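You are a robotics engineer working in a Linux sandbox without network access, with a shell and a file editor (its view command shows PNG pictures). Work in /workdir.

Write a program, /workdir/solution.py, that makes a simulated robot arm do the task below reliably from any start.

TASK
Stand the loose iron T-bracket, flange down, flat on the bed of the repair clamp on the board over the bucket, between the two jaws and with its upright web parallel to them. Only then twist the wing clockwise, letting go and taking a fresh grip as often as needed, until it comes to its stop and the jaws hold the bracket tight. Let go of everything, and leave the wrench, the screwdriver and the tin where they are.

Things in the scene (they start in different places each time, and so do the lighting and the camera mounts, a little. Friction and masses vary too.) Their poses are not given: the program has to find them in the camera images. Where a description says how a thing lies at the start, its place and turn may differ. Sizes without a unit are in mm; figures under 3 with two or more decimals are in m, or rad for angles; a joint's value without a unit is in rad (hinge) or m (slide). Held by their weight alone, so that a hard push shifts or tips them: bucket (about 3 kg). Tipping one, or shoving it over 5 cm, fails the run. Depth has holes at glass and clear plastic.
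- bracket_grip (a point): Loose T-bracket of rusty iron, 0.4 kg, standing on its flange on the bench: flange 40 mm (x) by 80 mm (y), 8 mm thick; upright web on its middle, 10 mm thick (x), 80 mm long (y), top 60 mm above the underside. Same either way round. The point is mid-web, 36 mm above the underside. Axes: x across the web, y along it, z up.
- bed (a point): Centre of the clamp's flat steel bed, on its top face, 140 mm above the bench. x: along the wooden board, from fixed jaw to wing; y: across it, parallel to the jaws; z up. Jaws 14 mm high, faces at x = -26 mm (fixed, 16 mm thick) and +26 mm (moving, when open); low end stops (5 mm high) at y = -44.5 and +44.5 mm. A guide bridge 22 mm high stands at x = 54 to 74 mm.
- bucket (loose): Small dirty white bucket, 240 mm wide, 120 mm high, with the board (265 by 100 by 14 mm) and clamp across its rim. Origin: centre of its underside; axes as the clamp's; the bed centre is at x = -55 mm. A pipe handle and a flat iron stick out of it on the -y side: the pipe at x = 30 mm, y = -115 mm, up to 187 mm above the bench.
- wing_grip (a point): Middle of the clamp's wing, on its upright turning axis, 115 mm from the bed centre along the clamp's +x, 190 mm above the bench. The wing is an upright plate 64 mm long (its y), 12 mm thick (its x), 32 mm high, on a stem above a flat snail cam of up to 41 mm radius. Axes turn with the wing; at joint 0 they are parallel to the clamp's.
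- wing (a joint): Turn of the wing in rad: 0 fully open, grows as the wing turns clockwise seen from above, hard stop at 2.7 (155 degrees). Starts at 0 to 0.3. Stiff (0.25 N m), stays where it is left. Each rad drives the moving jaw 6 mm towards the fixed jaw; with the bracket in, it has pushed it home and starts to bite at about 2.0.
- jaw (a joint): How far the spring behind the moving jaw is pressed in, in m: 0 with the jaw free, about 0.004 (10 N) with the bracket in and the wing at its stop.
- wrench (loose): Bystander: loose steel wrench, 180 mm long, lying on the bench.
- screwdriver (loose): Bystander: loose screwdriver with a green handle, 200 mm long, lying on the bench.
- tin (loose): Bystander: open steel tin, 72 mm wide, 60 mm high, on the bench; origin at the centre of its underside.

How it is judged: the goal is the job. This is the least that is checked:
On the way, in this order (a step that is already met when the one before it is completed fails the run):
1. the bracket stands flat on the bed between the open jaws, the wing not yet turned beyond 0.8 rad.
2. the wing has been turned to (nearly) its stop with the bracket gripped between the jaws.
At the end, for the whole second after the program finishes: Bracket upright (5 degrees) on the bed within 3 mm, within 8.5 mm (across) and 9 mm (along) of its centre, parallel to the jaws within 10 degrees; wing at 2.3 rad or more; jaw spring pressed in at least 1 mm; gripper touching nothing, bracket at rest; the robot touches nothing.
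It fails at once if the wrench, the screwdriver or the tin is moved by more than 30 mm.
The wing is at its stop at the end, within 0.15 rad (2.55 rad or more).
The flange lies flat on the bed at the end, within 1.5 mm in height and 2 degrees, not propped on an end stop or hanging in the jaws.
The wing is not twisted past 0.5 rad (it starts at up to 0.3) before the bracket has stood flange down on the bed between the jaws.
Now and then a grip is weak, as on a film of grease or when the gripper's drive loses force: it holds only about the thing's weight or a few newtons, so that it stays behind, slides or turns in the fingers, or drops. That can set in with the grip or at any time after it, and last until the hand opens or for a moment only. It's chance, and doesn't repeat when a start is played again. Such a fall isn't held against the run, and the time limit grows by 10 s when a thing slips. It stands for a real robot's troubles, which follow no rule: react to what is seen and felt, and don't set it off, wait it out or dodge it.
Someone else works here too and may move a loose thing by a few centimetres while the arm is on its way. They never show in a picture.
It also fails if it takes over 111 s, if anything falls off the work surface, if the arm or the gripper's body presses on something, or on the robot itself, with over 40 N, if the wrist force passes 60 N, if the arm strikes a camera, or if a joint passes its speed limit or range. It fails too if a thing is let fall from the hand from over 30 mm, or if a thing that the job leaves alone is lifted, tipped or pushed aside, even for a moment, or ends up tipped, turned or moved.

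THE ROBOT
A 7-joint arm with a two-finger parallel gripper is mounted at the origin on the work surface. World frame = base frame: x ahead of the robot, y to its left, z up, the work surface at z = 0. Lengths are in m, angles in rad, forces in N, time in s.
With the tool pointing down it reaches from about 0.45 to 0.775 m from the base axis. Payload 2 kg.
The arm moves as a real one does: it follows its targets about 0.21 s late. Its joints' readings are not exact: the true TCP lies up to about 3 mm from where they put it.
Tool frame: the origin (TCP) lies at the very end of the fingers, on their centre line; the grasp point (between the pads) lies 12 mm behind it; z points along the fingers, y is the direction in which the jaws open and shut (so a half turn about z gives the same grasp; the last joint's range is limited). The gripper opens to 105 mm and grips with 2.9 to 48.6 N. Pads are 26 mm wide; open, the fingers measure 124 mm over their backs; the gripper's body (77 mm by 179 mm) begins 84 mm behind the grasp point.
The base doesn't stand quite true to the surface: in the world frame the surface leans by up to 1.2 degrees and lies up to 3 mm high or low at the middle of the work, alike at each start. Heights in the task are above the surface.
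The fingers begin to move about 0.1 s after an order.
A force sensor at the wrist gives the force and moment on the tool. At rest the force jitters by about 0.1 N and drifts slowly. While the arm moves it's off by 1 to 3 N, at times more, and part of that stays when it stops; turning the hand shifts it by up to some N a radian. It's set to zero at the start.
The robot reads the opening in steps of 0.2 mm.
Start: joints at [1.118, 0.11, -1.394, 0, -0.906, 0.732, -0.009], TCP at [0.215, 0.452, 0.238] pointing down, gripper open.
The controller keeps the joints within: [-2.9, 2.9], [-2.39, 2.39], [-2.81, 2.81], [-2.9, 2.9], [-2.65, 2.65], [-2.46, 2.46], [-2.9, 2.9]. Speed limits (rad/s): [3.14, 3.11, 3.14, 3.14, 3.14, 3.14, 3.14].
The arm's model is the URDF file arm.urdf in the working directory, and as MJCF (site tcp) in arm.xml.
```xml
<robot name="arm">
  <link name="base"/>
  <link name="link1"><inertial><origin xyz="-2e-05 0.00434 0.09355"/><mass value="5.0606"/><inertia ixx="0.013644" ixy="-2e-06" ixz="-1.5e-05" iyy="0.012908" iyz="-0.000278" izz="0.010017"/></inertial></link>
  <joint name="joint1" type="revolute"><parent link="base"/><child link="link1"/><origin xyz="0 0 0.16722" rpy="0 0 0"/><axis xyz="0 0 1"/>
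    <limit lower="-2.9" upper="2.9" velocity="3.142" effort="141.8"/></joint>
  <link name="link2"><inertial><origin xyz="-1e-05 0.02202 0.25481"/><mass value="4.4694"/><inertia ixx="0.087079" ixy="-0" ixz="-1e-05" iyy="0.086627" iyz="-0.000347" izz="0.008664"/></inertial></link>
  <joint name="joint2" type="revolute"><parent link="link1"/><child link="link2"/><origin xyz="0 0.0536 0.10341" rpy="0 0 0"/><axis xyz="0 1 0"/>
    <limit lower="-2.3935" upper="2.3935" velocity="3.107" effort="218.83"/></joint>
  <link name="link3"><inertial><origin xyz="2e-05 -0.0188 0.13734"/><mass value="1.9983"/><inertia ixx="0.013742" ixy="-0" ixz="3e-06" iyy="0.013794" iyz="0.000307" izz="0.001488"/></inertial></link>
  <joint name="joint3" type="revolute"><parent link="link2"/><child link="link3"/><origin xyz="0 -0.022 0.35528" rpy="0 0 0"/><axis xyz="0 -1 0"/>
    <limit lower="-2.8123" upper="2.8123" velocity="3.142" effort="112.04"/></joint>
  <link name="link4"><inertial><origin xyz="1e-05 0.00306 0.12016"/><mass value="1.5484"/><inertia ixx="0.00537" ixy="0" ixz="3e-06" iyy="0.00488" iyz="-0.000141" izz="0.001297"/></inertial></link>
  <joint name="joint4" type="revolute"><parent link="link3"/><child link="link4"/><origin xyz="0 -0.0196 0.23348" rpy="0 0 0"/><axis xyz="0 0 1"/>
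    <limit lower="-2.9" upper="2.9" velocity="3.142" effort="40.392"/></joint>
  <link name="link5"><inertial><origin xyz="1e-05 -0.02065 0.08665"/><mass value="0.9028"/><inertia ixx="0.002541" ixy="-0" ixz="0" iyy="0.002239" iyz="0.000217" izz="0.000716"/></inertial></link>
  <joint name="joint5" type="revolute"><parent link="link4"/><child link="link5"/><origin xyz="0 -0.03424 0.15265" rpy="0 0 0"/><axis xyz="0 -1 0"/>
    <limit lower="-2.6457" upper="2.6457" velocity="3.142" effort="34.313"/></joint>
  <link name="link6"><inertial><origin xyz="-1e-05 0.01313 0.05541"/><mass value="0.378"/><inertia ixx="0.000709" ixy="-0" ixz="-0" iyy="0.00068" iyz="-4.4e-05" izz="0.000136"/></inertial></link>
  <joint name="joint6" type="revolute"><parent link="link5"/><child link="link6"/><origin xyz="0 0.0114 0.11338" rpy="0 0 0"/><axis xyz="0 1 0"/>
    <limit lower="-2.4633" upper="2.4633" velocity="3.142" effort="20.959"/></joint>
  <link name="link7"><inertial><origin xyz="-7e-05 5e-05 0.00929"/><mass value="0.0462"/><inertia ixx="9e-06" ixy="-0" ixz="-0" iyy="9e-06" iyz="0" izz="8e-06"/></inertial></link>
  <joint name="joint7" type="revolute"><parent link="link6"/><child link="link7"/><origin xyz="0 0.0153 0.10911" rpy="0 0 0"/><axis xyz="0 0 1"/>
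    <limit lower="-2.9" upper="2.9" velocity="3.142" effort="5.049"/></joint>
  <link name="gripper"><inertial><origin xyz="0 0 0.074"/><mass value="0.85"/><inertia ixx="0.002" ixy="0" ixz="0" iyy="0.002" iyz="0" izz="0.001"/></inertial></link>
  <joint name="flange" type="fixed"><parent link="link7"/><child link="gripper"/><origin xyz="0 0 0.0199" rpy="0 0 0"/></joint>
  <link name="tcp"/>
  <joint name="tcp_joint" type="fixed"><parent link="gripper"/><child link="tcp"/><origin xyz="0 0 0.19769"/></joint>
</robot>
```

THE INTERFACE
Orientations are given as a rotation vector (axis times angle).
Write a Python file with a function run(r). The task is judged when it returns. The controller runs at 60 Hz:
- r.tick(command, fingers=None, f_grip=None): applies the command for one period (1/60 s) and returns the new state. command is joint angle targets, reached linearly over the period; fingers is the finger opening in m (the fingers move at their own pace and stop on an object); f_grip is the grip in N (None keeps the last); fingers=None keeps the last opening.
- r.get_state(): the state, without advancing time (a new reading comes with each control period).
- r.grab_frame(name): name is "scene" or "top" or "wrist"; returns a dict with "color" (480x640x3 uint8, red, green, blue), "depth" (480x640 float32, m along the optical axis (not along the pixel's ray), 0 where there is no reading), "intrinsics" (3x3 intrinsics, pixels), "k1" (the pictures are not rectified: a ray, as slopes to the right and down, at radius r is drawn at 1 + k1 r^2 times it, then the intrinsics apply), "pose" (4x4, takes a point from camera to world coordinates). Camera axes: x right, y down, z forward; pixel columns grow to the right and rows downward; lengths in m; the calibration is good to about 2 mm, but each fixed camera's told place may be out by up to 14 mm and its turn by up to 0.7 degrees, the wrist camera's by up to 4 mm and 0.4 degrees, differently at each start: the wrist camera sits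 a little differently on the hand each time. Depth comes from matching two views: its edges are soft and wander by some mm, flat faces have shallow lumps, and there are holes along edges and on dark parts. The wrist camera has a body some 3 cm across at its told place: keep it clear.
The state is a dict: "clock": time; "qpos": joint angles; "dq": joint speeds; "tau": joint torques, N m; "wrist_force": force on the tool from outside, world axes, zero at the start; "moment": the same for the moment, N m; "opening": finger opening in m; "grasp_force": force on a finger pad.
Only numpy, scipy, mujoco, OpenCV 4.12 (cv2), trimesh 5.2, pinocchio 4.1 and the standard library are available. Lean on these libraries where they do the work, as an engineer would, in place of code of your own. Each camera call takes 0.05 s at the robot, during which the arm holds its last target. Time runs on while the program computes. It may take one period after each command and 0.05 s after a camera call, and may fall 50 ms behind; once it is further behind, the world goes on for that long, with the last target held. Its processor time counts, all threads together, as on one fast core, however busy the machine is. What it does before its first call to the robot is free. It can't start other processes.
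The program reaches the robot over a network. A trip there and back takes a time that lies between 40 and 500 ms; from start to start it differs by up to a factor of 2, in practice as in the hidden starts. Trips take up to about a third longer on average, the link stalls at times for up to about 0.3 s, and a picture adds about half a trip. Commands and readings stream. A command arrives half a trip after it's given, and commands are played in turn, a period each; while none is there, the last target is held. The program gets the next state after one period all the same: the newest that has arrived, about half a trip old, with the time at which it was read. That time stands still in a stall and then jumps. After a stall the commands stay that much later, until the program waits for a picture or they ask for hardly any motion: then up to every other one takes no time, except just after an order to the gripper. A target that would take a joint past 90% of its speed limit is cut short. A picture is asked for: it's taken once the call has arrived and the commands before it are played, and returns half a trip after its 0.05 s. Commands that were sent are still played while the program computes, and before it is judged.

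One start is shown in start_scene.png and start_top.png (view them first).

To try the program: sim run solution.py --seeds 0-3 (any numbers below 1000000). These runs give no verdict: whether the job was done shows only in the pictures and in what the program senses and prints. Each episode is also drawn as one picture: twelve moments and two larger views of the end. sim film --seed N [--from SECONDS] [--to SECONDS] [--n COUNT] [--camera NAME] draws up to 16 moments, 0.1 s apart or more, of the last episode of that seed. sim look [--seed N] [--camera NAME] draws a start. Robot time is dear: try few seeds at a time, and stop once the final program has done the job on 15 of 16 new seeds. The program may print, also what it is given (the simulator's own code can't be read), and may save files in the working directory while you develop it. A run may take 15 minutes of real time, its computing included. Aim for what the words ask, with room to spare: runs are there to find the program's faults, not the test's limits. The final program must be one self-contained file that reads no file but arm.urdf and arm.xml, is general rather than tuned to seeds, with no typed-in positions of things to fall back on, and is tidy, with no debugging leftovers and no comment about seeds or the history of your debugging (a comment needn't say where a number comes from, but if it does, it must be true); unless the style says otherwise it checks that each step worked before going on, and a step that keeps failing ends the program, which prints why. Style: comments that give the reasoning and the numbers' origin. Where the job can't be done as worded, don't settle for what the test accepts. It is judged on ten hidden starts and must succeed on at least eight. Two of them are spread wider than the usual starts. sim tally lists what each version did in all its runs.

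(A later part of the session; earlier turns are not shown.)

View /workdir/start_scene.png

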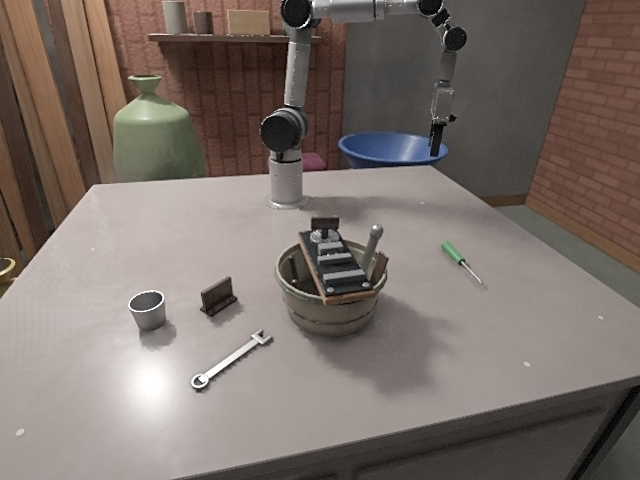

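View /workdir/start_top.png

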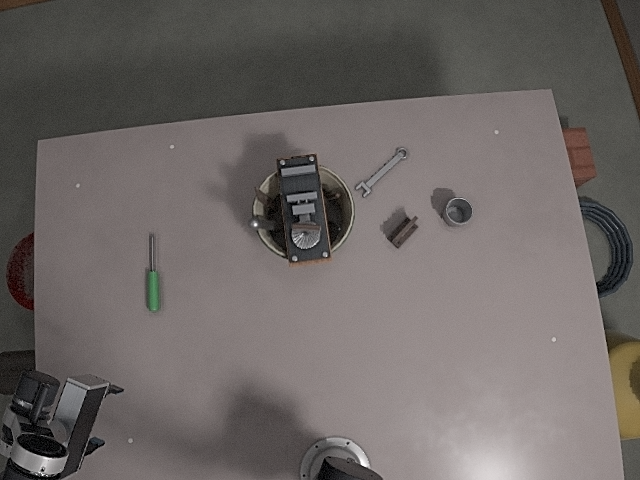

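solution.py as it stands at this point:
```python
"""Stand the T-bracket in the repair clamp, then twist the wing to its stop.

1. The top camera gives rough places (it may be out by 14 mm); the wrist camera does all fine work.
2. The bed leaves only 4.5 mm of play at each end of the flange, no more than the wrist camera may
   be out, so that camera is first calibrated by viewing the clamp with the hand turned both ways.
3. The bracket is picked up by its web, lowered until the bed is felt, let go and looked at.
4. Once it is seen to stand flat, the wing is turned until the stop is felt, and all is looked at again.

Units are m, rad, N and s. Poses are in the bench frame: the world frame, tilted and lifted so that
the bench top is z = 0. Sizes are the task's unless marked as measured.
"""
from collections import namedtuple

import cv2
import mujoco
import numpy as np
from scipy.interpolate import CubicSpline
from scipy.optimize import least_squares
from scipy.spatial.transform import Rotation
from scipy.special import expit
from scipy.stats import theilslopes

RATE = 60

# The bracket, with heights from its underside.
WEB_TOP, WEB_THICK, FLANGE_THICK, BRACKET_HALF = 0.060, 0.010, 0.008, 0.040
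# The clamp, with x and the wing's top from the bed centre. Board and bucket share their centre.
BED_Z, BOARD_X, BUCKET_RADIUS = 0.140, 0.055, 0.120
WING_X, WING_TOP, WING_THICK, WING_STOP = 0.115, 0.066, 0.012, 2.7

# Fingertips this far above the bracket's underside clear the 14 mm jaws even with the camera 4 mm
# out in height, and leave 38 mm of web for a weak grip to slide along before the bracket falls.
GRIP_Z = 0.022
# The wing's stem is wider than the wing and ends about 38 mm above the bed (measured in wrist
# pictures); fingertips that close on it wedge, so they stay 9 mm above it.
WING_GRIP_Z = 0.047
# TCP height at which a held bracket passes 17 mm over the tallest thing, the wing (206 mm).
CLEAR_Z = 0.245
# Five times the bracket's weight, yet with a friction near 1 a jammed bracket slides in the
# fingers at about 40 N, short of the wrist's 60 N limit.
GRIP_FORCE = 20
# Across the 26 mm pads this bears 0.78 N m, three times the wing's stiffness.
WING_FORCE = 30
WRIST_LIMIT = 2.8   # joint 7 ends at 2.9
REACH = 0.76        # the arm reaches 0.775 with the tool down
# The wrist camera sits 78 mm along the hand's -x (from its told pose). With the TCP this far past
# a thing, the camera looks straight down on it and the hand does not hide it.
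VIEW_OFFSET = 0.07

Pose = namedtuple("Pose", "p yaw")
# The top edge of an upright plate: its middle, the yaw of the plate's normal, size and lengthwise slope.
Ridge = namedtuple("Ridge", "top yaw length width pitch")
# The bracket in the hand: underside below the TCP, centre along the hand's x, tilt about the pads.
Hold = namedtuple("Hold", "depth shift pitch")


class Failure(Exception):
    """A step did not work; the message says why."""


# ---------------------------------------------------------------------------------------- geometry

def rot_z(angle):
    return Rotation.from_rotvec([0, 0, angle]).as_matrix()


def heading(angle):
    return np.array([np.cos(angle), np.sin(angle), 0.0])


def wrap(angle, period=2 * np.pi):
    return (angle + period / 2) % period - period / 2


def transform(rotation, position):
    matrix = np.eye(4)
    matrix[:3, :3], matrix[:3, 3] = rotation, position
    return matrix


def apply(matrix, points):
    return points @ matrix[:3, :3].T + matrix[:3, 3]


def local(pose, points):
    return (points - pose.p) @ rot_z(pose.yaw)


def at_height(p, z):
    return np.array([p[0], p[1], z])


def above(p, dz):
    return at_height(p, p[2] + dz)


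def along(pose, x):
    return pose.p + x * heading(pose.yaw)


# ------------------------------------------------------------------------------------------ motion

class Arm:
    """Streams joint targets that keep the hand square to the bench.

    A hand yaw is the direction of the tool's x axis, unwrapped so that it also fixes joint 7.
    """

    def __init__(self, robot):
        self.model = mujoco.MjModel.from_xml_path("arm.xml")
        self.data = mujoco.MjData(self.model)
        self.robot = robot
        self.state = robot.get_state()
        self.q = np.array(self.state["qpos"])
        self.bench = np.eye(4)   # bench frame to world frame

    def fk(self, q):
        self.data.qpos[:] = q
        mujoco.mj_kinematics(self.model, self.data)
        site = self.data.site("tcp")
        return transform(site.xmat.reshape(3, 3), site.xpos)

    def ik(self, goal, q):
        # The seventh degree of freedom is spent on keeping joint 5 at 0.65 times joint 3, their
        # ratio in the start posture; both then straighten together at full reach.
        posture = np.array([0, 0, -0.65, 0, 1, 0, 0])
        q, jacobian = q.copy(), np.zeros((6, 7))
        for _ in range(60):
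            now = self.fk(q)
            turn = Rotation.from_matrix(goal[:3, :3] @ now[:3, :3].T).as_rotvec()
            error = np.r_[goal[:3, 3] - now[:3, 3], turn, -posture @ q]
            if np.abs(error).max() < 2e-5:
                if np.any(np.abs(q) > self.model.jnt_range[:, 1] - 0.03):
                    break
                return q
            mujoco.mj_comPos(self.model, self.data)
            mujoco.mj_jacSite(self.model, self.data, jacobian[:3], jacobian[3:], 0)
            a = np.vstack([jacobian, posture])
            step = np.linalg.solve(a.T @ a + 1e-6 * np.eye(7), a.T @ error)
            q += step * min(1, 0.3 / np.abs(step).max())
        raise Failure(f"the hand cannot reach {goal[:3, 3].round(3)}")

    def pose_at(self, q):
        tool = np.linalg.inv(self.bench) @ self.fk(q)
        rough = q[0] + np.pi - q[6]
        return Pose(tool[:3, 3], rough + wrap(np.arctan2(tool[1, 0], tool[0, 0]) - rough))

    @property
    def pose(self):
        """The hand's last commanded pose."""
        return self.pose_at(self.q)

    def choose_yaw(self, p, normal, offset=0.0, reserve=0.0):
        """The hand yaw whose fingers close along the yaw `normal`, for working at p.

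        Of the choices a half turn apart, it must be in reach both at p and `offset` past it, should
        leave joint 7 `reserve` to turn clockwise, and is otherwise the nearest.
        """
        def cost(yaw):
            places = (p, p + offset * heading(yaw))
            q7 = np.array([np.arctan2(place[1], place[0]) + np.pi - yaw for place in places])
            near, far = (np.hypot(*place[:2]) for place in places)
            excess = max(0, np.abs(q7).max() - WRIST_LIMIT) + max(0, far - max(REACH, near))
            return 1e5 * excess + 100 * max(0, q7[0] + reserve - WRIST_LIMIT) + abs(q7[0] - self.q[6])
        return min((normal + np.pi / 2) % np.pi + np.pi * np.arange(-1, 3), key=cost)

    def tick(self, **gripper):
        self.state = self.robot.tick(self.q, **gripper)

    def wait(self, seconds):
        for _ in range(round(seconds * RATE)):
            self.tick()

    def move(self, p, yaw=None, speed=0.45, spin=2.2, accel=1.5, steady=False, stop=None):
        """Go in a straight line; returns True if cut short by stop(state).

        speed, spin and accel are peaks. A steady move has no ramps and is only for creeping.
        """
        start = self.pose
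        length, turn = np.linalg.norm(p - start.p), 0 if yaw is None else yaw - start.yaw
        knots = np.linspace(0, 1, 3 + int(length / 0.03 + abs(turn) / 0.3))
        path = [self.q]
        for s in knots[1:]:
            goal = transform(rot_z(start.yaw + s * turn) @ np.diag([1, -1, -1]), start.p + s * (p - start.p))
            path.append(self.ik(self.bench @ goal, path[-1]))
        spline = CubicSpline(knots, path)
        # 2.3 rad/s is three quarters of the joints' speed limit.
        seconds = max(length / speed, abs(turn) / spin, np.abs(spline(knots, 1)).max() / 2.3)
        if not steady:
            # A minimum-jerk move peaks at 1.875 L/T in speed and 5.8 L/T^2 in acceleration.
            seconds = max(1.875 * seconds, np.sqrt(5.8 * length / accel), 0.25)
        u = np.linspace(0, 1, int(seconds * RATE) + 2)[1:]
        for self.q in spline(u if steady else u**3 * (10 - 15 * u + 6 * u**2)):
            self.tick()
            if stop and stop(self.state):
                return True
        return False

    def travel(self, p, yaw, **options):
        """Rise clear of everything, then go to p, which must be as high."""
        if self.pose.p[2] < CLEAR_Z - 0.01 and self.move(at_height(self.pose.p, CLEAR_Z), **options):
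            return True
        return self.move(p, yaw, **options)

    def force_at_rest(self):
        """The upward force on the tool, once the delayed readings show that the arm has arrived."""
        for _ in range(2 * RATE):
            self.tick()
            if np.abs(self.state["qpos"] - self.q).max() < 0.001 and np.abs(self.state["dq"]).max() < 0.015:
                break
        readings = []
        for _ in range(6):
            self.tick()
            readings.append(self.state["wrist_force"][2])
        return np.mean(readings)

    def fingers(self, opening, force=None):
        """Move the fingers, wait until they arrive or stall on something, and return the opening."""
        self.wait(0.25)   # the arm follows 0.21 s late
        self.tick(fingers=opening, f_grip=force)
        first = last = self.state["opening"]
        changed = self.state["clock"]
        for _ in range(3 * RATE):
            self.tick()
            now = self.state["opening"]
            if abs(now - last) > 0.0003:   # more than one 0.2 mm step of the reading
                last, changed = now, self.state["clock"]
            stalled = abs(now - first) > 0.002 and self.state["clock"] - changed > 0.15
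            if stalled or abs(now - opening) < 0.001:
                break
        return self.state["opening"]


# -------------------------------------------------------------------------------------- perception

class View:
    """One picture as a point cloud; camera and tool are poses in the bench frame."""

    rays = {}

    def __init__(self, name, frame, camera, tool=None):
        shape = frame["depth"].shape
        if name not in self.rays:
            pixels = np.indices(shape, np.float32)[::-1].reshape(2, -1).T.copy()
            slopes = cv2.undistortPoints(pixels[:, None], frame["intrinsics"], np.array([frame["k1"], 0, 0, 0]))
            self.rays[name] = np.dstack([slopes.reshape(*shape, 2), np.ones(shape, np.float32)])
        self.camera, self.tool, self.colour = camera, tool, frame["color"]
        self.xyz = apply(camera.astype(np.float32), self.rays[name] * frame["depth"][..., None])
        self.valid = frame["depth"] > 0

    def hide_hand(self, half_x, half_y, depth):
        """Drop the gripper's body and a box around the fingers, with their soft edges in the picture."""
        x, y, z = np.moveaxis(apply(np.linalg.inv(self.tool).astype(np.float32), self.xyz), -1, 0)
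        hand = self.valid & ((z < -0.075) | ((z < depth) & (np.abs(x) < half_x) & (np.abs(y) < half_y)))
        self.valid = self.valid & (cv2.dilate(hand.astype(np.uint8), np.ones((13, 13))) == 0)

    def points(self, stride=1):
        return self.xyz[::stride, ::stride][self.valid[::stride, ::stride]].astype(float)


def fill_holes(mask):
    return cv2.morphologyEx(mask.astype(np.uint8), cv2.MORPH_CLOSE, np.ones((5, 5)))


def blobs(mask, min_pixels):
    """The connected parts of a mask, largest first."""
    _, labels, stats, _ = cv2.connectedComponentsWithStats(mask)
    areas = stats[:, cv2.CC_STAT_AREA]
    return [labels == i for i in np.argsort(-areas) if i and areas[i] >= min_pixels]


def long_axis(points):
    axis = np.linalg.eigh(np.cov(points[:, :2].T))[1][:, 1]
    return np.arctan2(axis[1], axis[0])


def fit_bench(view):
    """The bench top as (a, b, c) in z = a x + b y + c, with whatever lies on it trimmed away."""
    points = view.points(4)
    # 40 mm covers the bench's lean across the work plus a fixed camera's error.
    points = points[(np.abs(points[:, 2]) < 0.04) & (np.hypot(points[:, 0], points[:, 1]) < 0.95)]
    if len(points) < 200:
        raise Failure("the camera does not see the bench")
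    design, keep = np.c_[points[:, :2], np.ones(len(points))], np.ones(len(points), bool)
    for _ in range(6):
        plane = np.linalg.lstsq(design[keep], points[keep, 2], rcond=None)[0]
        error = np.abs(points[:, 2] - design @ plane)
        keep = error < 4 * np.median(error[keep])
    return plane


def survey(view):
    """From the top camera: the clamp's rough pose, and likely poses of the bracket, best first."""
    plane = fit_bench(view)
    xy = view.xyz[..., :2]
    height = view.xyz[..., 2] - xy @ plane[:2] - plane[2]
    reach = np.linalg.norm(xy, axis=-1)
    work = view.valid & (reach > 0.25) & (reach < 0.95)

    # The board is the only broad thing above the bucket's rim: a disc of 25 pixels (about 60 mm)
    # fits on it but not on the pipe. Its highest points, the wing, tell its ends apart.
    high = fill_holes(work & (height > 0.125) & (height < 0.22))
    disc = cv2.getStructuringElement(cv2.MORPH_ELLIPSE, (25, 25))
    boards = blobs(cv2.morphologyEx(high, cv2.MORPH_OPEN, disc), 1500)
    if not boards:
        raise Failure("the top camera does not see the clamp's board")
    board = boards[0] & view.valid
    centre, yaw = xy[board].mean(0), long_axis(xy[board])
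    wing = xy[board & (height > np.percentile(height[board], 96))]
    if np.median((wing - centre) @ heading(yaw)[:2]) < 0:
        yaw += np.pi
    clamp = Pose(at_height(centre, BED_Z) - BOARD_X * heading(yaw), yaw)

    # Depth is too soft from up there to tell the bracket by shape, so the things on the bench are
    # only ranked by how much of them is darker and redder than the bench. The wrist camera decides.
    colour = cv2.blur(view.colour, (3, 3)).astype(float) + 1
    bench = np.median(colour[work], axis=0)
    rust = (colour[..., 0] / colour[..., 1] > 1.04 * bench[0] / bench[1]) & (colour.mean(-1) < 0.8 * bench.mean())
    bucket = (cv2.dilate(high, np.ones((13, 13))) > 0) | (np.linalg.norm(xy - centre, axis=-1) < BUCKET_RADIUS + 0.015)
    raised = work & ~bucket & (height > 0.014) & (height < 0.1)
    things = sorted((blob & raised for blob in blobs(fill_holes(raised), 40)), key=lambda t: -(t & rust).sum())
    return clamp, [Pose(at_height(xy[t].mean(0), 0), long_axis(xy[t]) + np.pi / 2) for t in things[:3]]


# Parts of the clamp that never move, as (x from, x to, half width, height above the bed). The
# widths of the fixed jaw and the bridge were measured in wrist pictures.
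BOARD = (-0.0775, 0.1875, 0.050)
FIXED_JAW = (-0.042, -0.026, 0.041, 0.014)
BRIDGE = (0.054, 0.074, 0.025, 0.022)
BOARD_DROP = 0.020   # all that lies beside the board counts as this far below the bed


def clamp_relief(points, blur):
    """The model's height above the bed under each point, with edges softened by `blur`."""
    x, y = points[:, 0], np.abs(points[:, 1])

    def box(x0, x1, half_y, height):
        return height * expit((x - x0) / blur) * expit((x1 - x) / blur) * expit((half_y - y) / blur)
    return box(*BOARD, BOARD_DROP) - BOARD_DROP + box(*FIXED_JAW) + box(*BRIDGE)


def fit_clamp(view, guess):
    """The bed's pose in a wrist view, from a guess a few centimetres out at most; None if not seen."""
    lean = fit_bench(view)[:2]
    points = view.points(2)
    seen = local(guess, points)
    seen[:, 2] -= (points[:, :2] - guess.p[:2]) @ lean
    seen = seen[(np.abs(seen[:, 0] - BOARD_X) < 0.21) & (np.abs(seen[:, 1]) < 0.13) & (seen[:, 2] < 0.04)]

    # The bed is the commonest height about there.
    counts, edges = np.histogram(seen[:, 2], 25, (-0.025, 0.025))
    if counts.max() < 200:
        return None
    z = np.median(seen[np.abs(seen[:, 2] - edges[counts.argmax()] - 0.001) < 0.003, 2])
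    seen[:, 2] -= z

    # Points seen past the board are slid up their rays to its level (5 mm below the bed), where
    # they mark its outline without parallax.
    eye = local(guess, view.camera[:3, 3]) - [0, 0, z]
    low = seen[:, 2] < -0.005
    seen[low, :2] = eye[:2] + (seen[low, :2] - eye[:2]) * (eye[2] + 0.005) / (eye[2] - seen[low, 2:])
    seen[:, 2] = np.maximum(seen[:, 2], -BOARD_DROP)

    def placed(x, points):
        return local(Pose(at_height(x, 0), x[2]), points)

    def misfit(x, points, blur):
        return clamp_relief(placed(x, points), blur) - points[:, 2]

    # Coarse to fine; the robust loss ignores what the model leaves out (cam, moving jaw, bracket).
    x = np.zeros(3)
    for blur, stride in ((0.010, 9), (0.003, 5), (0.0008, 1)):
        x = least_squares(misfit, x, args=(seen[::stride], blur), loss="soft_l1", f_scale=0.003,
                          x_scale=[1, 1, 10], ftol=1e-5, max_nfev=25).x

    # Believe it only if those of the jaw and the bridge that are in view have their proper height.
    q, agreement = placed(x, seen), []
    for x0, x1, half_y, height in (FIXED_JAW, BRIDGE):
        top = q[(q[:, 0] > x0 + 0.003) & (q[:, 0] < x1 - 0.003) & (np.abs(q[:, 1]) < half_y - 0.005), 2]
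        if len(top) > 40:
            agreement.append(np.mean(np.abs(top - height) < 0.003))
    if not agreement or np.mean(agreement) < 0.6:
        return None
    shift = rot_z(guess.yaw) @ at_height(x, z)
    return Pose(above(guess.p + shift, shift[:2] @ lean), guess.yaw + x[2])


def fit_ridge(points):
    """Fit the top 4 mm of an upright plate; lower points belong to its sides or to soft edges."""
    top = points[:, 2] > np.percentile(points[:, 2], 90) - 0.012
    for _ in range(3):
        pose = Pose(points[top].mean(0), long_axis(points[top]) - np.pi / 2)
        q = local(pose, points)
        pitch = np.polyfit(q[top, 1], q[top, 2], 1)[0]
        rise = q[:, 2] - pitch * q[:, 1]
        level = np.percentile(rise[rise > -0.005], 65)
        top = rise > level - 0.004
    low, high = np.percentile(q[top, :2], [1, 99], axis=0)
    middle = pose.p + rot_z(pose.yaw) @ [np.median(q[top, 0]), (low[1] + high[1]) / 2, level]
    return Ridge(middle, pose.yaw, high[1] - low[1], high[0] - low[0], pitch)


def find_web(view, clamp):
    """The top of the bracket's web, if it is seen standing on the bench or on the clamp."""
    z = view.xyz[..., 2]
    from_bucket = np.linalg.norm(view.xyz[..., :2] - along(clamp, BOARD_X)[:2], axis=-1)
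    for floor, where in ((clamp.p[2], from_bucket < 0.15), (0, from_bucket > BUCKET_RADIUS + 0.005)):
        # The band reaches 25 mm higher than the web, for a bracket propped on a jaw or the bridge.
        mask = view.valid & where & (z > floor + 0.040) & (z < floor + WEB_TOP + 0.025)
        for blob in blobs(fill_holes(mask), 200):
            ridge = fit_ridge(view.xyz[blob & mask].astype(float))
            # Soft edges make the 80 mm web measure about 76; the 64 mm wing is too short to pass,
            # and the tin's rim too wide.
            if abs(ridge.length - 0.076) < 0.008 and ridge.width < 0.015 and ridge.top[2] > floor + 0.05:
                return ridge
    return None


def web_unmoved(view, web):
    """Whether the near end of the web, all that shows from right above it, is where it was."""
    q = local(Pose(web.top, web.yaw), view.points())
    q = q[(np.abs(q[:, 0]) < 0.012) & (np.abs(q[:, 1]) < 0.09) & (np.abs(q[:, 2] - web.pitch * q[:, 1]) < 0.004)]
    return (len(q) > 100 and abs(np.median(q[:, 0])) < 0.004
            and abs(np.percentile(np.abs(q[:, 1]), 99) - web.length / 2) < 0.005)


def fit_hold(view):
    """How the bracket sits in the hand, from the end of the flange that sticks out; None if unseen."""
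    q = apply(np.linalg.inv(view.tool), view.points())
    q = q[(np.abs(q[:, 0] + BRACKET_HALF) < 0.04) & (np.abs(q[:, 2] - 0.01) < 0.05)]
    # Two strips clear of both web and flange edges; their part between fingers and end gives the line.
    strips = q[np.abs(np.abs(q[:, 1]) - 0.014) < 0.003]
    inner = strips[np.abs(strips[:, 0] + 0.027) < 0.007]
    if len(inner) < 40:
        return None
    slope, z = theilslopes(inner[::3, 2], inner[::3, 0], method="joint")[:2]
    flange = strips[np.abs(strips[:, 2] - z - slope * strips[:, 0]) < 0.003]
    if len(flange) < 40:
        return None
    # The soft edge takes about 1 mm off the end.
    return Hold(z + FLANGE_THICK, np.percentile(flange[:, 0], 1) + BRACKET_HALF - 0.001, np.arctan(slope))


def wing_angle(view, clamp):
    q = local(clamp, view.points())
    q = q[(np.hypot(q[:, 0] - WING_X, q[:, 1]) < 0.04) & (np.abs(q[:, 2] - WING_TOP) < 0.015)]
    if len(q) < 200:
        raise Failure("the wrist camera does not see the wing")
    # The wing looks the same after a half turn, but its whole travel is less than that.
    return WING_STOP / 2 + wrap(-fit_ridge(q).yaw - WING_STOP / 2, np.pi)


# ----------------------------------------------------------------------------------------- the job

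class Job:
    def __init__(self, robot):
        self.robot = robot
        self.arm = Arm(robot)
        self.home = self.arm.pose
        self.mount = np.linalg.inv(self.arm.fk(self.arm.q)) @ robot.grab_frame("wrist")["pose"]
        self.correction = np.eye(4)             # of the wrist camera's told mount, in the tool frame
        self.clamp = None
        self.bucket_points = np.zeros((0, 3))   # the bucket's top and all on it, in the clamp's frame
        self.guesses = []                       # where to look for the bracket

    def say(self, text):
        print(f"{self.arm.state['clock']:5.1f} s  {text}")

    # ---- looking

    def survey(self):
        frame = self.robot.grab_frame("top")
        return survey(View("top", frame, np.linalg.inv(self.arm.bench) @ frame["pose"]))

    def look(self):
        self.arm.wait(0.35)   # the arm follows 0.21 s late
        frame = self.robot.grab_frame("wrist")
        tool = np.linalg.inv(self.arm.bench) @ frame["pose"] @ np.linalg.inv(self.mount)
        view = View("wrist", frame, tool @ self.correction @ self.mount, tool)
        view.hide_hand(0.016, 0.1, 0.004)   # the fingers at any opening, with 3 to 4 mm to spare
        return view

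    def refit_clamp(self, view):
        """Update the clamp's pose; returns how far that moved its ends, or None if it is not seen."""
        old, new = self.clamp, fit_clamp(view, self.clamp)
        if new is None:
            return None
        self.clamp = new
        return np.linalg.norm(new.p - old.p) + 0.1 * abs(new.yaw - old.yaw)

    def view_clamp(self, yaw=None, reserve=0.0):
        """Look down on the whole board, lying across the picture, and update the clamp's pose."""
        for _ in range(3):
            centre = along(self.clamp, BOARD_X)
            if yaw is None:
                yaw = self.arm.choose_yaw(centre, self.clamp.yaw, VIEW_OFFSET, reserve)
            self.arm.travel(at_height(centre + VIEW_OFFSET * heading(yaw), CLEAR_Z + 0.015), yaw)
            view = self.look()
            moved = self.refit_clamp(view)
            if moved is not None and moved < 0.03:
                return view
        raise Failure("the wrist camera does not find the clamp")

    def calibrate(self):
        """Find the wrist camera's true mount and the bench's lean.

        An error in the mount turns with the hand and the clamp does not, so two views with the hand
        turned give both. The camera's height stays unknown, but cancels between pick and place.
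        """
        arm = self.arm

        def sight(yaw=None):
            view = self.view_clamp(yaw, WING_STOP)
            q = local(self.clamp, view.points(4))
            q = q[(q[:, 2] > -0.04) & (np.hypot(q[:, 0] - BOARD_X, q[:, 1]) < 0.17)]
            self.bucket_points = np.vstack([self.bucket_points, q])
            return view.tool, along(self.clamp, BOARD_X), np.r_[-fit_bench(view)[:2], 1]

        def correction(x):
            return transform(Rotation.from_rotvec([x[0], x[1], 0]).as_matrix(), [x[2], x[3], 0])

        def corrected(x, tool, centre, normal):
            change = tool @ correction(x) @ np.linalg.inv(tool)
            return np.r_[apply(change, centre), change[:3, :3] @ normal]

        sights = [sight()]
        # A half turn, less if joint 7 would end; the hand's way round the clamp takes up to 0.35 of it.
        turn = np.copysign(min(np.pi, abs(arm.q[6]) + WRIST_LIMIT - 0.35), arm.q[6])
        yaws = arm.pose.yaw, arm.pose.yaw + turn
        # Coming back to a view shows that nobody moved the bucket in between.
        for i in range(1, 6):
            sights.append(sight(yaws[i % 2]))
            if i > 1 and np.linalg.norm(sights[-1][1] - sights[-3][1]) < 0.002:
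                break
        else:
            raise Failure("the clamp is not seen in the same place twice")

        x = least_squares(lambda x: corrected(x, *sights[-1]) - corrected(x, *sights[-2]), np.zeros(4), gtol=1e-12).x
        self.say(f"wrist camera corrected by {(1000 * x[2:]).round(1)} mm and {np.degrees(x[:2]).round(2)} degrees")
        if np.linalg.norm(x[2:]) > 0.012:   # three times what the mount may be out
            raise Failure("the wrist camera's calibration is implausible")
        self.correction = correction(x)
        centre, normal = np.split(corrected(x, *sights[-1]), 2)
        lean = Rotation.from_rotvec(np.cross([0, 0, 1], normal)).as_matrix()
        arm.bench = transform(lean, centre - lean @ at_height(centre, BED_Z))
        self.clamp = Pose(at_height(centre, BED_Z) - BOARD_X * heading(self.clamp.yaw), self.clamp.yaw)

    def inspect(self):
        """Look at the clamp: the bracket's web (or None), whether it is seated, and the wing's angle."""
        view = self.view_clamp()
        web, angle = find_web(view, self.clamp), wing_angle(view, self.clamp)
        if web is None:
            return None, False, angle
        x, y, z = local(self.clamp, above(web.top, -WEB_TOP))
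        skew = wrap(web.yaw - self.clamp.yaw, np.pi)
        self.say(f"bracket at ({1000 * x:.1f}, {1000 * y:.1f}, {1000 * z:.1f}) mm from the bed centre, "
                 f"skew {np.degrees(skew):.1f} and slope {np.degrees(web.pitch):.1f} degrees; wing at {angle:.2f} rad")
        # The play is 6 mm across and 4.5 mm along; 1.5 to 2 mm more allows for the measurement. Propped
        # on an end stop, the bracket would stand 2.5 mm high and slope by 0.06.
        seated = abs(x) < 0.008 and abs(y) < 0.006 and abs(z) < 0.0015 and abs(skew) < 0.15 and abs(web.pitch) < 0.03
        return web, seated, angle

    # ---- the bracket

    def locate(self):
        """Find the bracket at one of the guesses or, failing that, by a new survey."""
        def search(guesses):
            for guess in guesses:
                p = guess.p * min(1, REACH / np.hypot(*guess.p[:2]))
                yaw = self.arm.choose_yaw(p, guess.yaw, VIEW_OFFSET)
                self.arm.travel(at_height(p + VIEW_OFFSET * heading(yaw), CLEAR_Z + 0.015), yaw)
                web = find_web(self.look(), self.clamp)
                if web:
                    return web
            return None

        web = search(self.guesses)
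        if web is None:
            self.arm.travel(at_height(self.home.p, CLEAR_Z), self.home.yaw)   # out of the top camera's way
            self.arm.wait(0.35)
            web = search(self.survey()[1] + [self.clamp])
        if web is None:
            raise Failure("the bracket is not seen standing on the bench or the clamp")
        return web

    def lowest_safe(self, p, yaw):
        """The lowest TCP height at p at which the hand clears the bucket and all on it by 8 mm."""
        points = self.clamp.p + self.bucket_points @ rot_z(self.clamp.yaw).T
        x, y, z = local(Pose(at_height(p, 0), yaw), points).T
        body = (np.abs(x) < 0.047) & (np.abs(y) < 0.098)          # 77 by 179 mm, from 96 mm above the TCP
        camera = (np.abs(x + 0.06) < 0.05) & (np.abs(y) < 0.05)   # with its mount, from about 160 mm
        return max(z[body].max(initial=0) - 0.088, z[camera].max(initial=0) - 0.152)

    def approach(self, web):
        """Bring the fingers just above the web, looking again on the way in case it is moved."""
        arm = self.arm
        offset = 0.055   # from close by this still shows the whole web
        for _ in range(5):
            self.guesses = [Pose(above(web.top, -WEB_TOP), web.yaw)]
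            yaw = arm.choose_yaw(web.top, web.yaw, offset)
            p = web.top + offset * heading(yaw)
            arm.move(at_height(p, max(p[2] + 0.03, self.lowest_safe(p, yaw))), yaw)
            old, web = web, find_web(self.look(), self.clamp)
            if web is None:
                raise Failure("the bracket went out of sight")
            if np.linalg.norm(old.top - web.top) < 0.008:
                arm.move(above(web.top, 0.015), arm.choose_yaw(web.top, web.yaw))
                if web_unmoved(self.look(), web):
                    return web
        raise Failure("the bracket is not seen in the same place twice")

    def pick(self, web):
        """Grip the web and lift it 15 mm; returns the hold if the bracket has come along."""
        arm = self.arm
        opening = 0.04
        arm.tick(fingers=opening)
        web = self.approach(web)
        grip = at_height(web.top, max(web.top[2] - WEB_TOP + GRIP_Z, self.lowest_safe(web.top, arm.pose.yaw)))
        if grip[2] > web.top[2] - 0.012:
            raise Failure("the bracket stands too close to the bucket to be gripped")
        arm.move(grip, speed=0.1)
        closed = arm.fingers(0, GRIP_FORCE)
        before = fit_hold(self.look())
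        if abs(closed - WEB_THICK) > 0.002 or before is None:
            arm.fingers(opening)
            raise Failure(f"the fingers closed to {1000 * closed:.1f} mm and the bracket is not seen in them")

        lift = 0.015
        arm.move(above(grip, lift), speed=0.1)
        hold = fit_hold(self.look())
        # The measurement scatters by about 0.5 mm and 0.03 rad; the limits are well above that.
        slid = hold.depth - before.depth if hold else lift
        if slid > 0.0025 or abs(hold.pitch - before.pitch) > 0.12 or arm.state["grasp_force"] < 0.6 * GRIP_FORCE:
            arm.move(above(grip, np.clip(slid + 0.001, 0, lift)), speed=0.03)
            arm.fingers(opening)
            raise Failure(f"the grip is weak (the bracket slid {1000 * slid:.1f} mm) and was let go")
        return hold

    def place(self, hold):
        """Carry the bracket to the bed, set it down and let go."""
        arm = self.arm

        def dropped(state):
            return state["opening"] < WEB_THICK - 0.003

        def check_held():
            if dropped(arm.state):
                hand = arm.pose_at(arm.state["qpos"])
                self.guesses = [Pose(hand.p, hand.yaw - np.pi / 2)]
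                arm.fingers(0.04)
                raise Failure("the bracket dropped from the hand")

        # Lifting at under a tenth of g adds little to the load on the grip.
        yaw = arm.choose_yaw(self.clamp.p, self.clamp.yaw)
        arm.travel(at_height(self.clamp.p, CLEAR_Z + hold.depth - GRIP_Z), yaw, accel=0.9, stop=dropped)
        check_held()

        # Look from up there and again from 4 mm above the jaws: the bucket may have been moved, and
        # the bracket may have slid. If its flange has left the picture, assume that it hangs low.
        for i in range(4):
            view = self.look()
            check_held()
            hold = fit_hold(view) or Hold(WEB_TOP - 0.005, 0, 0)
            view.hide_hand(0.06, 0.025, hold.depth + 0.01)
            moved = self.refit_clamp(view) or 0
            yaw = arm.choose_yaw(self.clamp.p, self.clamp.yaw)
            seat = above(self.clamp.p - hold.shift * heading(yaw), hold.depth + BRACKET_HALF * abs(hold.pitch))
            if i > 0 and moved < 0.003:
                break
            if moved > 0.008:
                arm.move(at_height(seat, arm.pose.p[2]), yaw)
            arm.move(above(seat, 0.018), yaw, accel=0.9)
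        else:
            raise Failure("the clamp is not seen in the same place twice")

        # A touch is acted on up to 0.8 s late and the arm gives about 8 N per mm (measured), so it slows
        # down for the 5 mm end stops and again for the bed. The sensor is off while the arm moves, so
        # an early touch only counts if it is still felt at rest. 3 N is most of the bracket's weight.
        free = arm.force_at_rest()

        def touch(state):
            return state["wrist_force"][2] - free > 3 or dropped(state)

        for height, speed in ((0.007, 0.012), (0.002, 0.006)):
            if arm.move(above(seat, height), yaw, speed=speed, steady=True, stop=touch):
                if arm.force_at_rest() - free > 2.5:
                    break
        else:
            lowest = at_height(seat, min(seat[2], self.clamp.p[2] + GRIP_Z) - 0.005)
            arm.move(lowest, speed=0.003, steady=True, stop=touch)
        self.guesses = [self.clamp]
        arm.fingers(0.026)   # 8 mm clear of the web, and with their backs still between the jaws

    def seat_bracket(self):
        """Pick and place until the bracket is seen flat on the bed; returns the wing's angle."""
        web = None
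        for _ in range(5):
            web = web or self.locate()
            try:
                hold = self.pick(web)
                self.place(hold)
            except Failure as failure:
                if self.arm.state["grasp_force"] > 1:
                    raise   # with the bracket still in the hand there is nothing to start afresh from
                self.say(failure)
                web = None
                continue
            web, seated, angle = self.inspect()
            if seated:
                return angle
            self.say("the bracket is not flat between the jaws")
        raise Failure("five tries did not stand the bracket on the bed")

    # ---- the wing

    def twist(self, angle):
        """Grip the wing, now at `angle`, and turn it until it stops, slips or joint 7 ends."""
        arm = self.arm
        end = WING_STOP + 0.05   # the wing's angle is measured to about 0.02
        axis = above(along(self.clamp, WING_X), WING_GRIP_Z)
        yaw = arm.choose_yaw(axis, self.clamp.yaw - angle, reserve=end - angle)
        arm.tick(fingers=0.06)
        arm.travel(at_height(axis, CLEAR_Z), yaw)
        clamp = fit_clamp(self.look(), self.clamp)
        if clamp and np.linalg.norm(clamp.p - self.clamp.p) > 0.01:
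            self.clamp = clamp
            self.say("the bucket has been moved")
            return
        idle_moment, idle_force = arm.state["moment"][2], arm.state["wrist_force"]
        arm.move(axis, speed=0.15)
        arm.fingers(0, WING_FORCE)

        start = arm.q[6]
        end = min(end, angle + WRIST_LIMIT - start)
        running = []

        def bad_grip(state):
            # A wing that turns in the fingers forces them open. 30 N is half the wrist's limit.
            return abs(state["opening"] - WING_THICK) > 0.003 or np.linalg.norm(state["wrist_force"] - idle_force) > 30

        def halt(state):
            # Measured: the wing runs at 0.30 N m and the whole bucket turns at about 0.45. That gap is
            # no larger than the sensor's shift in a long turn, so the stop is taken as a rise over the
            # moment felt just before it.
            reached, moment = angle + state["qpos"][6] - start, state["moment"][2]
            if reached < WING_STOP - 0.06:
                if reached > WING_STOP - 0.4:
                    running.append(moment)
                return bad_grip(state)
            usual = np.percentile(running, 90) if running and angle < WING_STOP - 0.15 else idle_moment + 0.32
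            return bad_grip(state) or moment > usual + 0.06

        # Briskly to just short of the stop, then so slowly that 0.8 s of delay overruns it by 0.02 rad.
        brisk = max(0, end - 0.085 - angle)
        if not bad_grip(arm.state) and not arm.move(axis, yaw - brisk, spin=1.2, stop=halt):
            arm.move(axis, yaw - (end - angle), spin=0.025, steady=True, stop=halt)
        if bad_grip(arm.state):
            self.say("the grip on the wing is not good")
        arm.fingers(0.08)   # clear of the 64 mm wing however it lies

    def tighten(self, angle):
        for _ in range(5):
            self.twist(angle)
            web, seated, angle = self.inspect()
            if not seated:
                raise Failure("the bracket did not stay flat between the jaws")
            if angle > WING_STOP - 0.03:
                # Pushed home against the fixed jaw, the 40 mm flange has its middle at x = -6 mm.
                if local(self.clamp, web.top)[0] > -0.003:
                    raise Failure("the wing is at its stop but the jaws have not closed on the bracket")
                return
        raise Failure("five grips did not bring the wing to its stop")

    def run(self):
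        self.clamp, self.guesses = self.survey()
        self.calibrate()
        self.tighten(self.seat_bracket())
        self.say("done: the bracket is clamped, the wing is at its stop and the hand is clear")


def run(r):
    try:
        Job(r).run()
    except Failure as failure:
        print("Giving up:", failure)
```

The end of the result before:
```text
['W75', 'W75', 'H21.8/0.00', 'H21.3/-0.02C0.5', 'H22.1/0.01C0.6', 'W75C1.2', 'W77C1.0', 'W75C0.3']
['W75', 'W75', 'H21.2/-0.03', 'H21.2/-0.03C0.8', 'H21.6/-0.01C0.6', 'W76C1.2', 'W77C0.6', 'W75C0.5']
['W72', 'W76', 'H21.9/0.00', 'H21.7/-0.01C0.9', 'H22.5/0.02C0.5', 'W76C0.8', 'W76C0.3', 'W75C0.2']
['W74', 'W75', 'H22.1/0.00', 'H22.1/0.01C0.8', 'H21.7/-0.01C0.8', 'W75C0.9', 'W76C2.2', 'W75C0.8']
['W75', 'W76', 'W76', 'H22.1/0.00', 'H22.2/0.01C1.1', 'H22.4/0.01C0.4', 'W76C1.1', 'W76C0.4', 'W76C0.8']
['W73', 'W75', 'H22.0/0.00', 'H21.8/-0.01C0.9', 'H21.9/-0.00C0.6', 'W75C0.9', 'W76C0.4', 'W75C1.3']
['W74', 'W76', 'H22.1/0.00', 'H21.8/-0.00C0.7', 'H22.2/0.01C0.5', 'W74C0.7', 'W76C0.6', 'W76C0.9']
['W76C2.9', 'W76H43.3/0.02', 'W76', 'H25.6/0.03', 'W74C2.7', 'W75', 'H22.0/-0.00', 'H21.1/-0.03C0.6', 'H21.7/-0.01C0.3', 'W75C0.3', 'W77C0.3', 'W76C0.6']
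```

```bash
cd /workdir; python - <<'E'
s=open('solution.py').read()
s=s.replace("abs(ridge.length - 0.076) < 0.008","abs(ridge.length - 0.076) < 0.009")
s=s.replace("""            arm.move(at_height(p, max(p[2] + 0.03, self.lowest_safe(p, yaw))), yaw)
""","""            # A long or turning way down could sweep through the bucket, so that part is done level.
            if np.linalg.norm((p - arm.pose.p)[:2]) > 0.06 or abs(yaw - arm.pose.yaw) > 0.5:
                arm.move(at_height(p, max(arm.pose.p[2], p[2] + 0.03)), yaw)
            arm.move(self.kept_clear(above(p, 0.03), yaw), yaw)
""")
s=s.replace("""                arm.move(above(web.top, 0.015), arm.choose_yaw(web.top, web.yaw))
""","""                yaw = arm.choose_yaw(web.top, web.yaw)
                arm.move(self.kept_clear(above(web.top, 0.015), yaw), yaw)
""")
s=s.replace("at_height(web.top, max(web.top[2] - WEB_TOP + GRIP_Z, self.lowest_safe(web.top, arm.pose.yaw)))","self.kept_clear(above(web.top, GRIP_Z - WEB_TOP), arm.pose.yaw)")
s=s.replace('''def lowest_safe(self, p, yaw):
        """The lowest TCP height at p at which the hand clears the bucket and all on it by 8 mm."""''','''def kept_clear(self, p, yaw):
        """The TCP position p, raised if need be until the hand clears the bucket and all on it by 8 mm."""''')
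s=s.replace("return max(z[body].max(initial=0) - 0.088, z[camera].max(initial=0) - 0.152)","return at_height(p, max(p[2], z[body].max(initial=0) - 0.088, z[camera].max(initial=0) - 0.152))")
open('solution.py','w').write(s)
E
cat > dev/inj.py <<'E'

_S=dict(n=0,t=None,w=0)
_place=Job.place;_twist=Job.twist;_tick=Arm.tick;_ev={}
def _tk(self,**g):
    _S['n']+=1
    _tick(self,**(g or _ev.pop(_S['n'],{})))
Arm.tick=_tk
def _p(self,hold):
    if _S['t'] is None:
        _S['t']=n=_S['n']
        if 'weak' in MODE: _ev[n+30]=dict(f_grip=2.9)
        if 'drop' in MODE: _ev[n+DROP]=dict(fingers=.014);_ev[n+DROP+18]=dict(fingers=0.)
        if 'prop' in MODE:
            global fit_hold
            fh=fit_hold
            fit_hold=lambda v:(lambda h:h._replace(shift=h.shift+.008))(fh(v))
            try: return _place(self,hold)
            finally: fit_hold=fh
    return _place(self,hold)
Job.place=_p
def _w(self,a):
    if 'wing' in MODE and not _S['w']:
        _S['w']=1;f=self.arm.fingers
        def g(o,force=None):
            r=f(o,force);self.arm.fingers=f;_ev[_S['n']+WAT]=dict(f_grip=2.9);return r
        self.arm.fingers=g
    return _twist(self,a)
Job.twist=_w
E
r(){ (echo; echo "$2"; cat dev/inj.py) > dev/i_$1.py; cat solution.py dev/i_$1.py dev/tail.py > dev/inj_run.py; sim run dev/inj_run.py --seeds $1 | sed 's/np.float64//g'; }
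r 11 "MODE='weak wing';WAT=90"; r 12 "MODE='drop';DROP=100"; r 13 "MODE='prop wing';WAT=170"
```

```text
seed 11: ran (61.7 s, 0.47 s of it while the program computed)
  peaks (forces smoothed over 0.04 s; joint_speed as a share of its limit): {'wrist_N': 6.94, 'joint_speed': 0.71}
  printed:
     10.5 s  wrist camera corrected by [-4.5  2. ] mm and [-0.29 -0.1 ] degrees
     20.2 s  the grip is weak (the bracket slid 13.6 mm) and was let go
     39.8 s  bracket at (1.3, -0.3, -0.1) mm from the bed centre, skew 0.0 and slope 0.2 degrees; wing at 0.16 rad
     45.2 s  the grip on the wing is not good
     48.4 s  bracket at (1.1, 0.4, -0.1) mm from the bed centre, skew 0.6 and slope 0.2 degrees; wing at 0.96 rad
     59.8 s  bracket at (-5.3, 2.2, -0.1) mm from the bed centre, skew -0.2 and slope -0.1 degrees; wing at 2.70 rad
     59.8 s  done: the bracket is clamped, the wing is at its stop and the hand is clear
    data/log_15826198162.pkl
seed 11 drawn, picture: /workdir/pics/film_21_11.png
1 run
seed 12: ran (64.14 s, 0.09 s of it while the program computed)
  peaks (forces smoothed over 0.04 s; joint_speed as a share of its limit): {'wrist_N': 5.99, 'joint_speed': 0.71}
  printed:
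     10.7 s  wrist camera corrected by [0.  0.3] mm and [ 0.22 -0.09] degrees
     21.6 s  the grip is weak (the bracket slid 12.1 mm) and was let go
     32.3 s  the grip is weak (the bracket slid 11.2 mm) and was let go
     45.2 s  the bracket dropped from the hand
    Giving up: the bracket is not seen standing on the bench or the clamp
    data/log_15887796560.pkl
seed 12 drawn, picture: /workdir/pics/film_22_12.png
1 run
seed 13: ran (67.33 s, 0.57 s of it while the program computed)
  peaks (forces smoothed over 0.04 s; joint_speed as a share of its limit): {'wrist_N': 9.01, 'joint_speed': 0.71}; upsets: ['bracket was moved 32 mm at 12.2 s']
  printed:
     10.4 s  wrist camera corrected by [-1.2  2.9] mm and [-0.16  0.19] degrees
     29.9 s  bracket at (0.4, -5.7, 2.6) mm from the bed centre, skew -0.1 and slope 3.9 degrees; wing at 0.15 rad
     29.9 s  the bracket is not flat between the jaws
     46.5 s  bracket at (1.5, 0.2, -0.0) mm from the bed centre, skew -0.1 and slope -0.0 degrees; wing at 0.15 rad
     53.6 s  the grip on the wing is not good
     55.6 s  bracket at (-5.1, 2.6, 0.1) mm from the bed centre, skew -0.7 and slope -0.0 degrees; wing at 2.17 rad
     65.3 s  bracket at (-5.5, 2.0, 0.2) mm from the bed centre, skew -0.4 and slope 0.2 degrees; wing at 2.70 rad
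     65.3 s  done: the bracket is clamped, the wing is at its stop and the hand is clear
    data/log_15947429588.pkl
seed 13 drawn, picture: /workdir/pics/film_23_13.png
1 run
```

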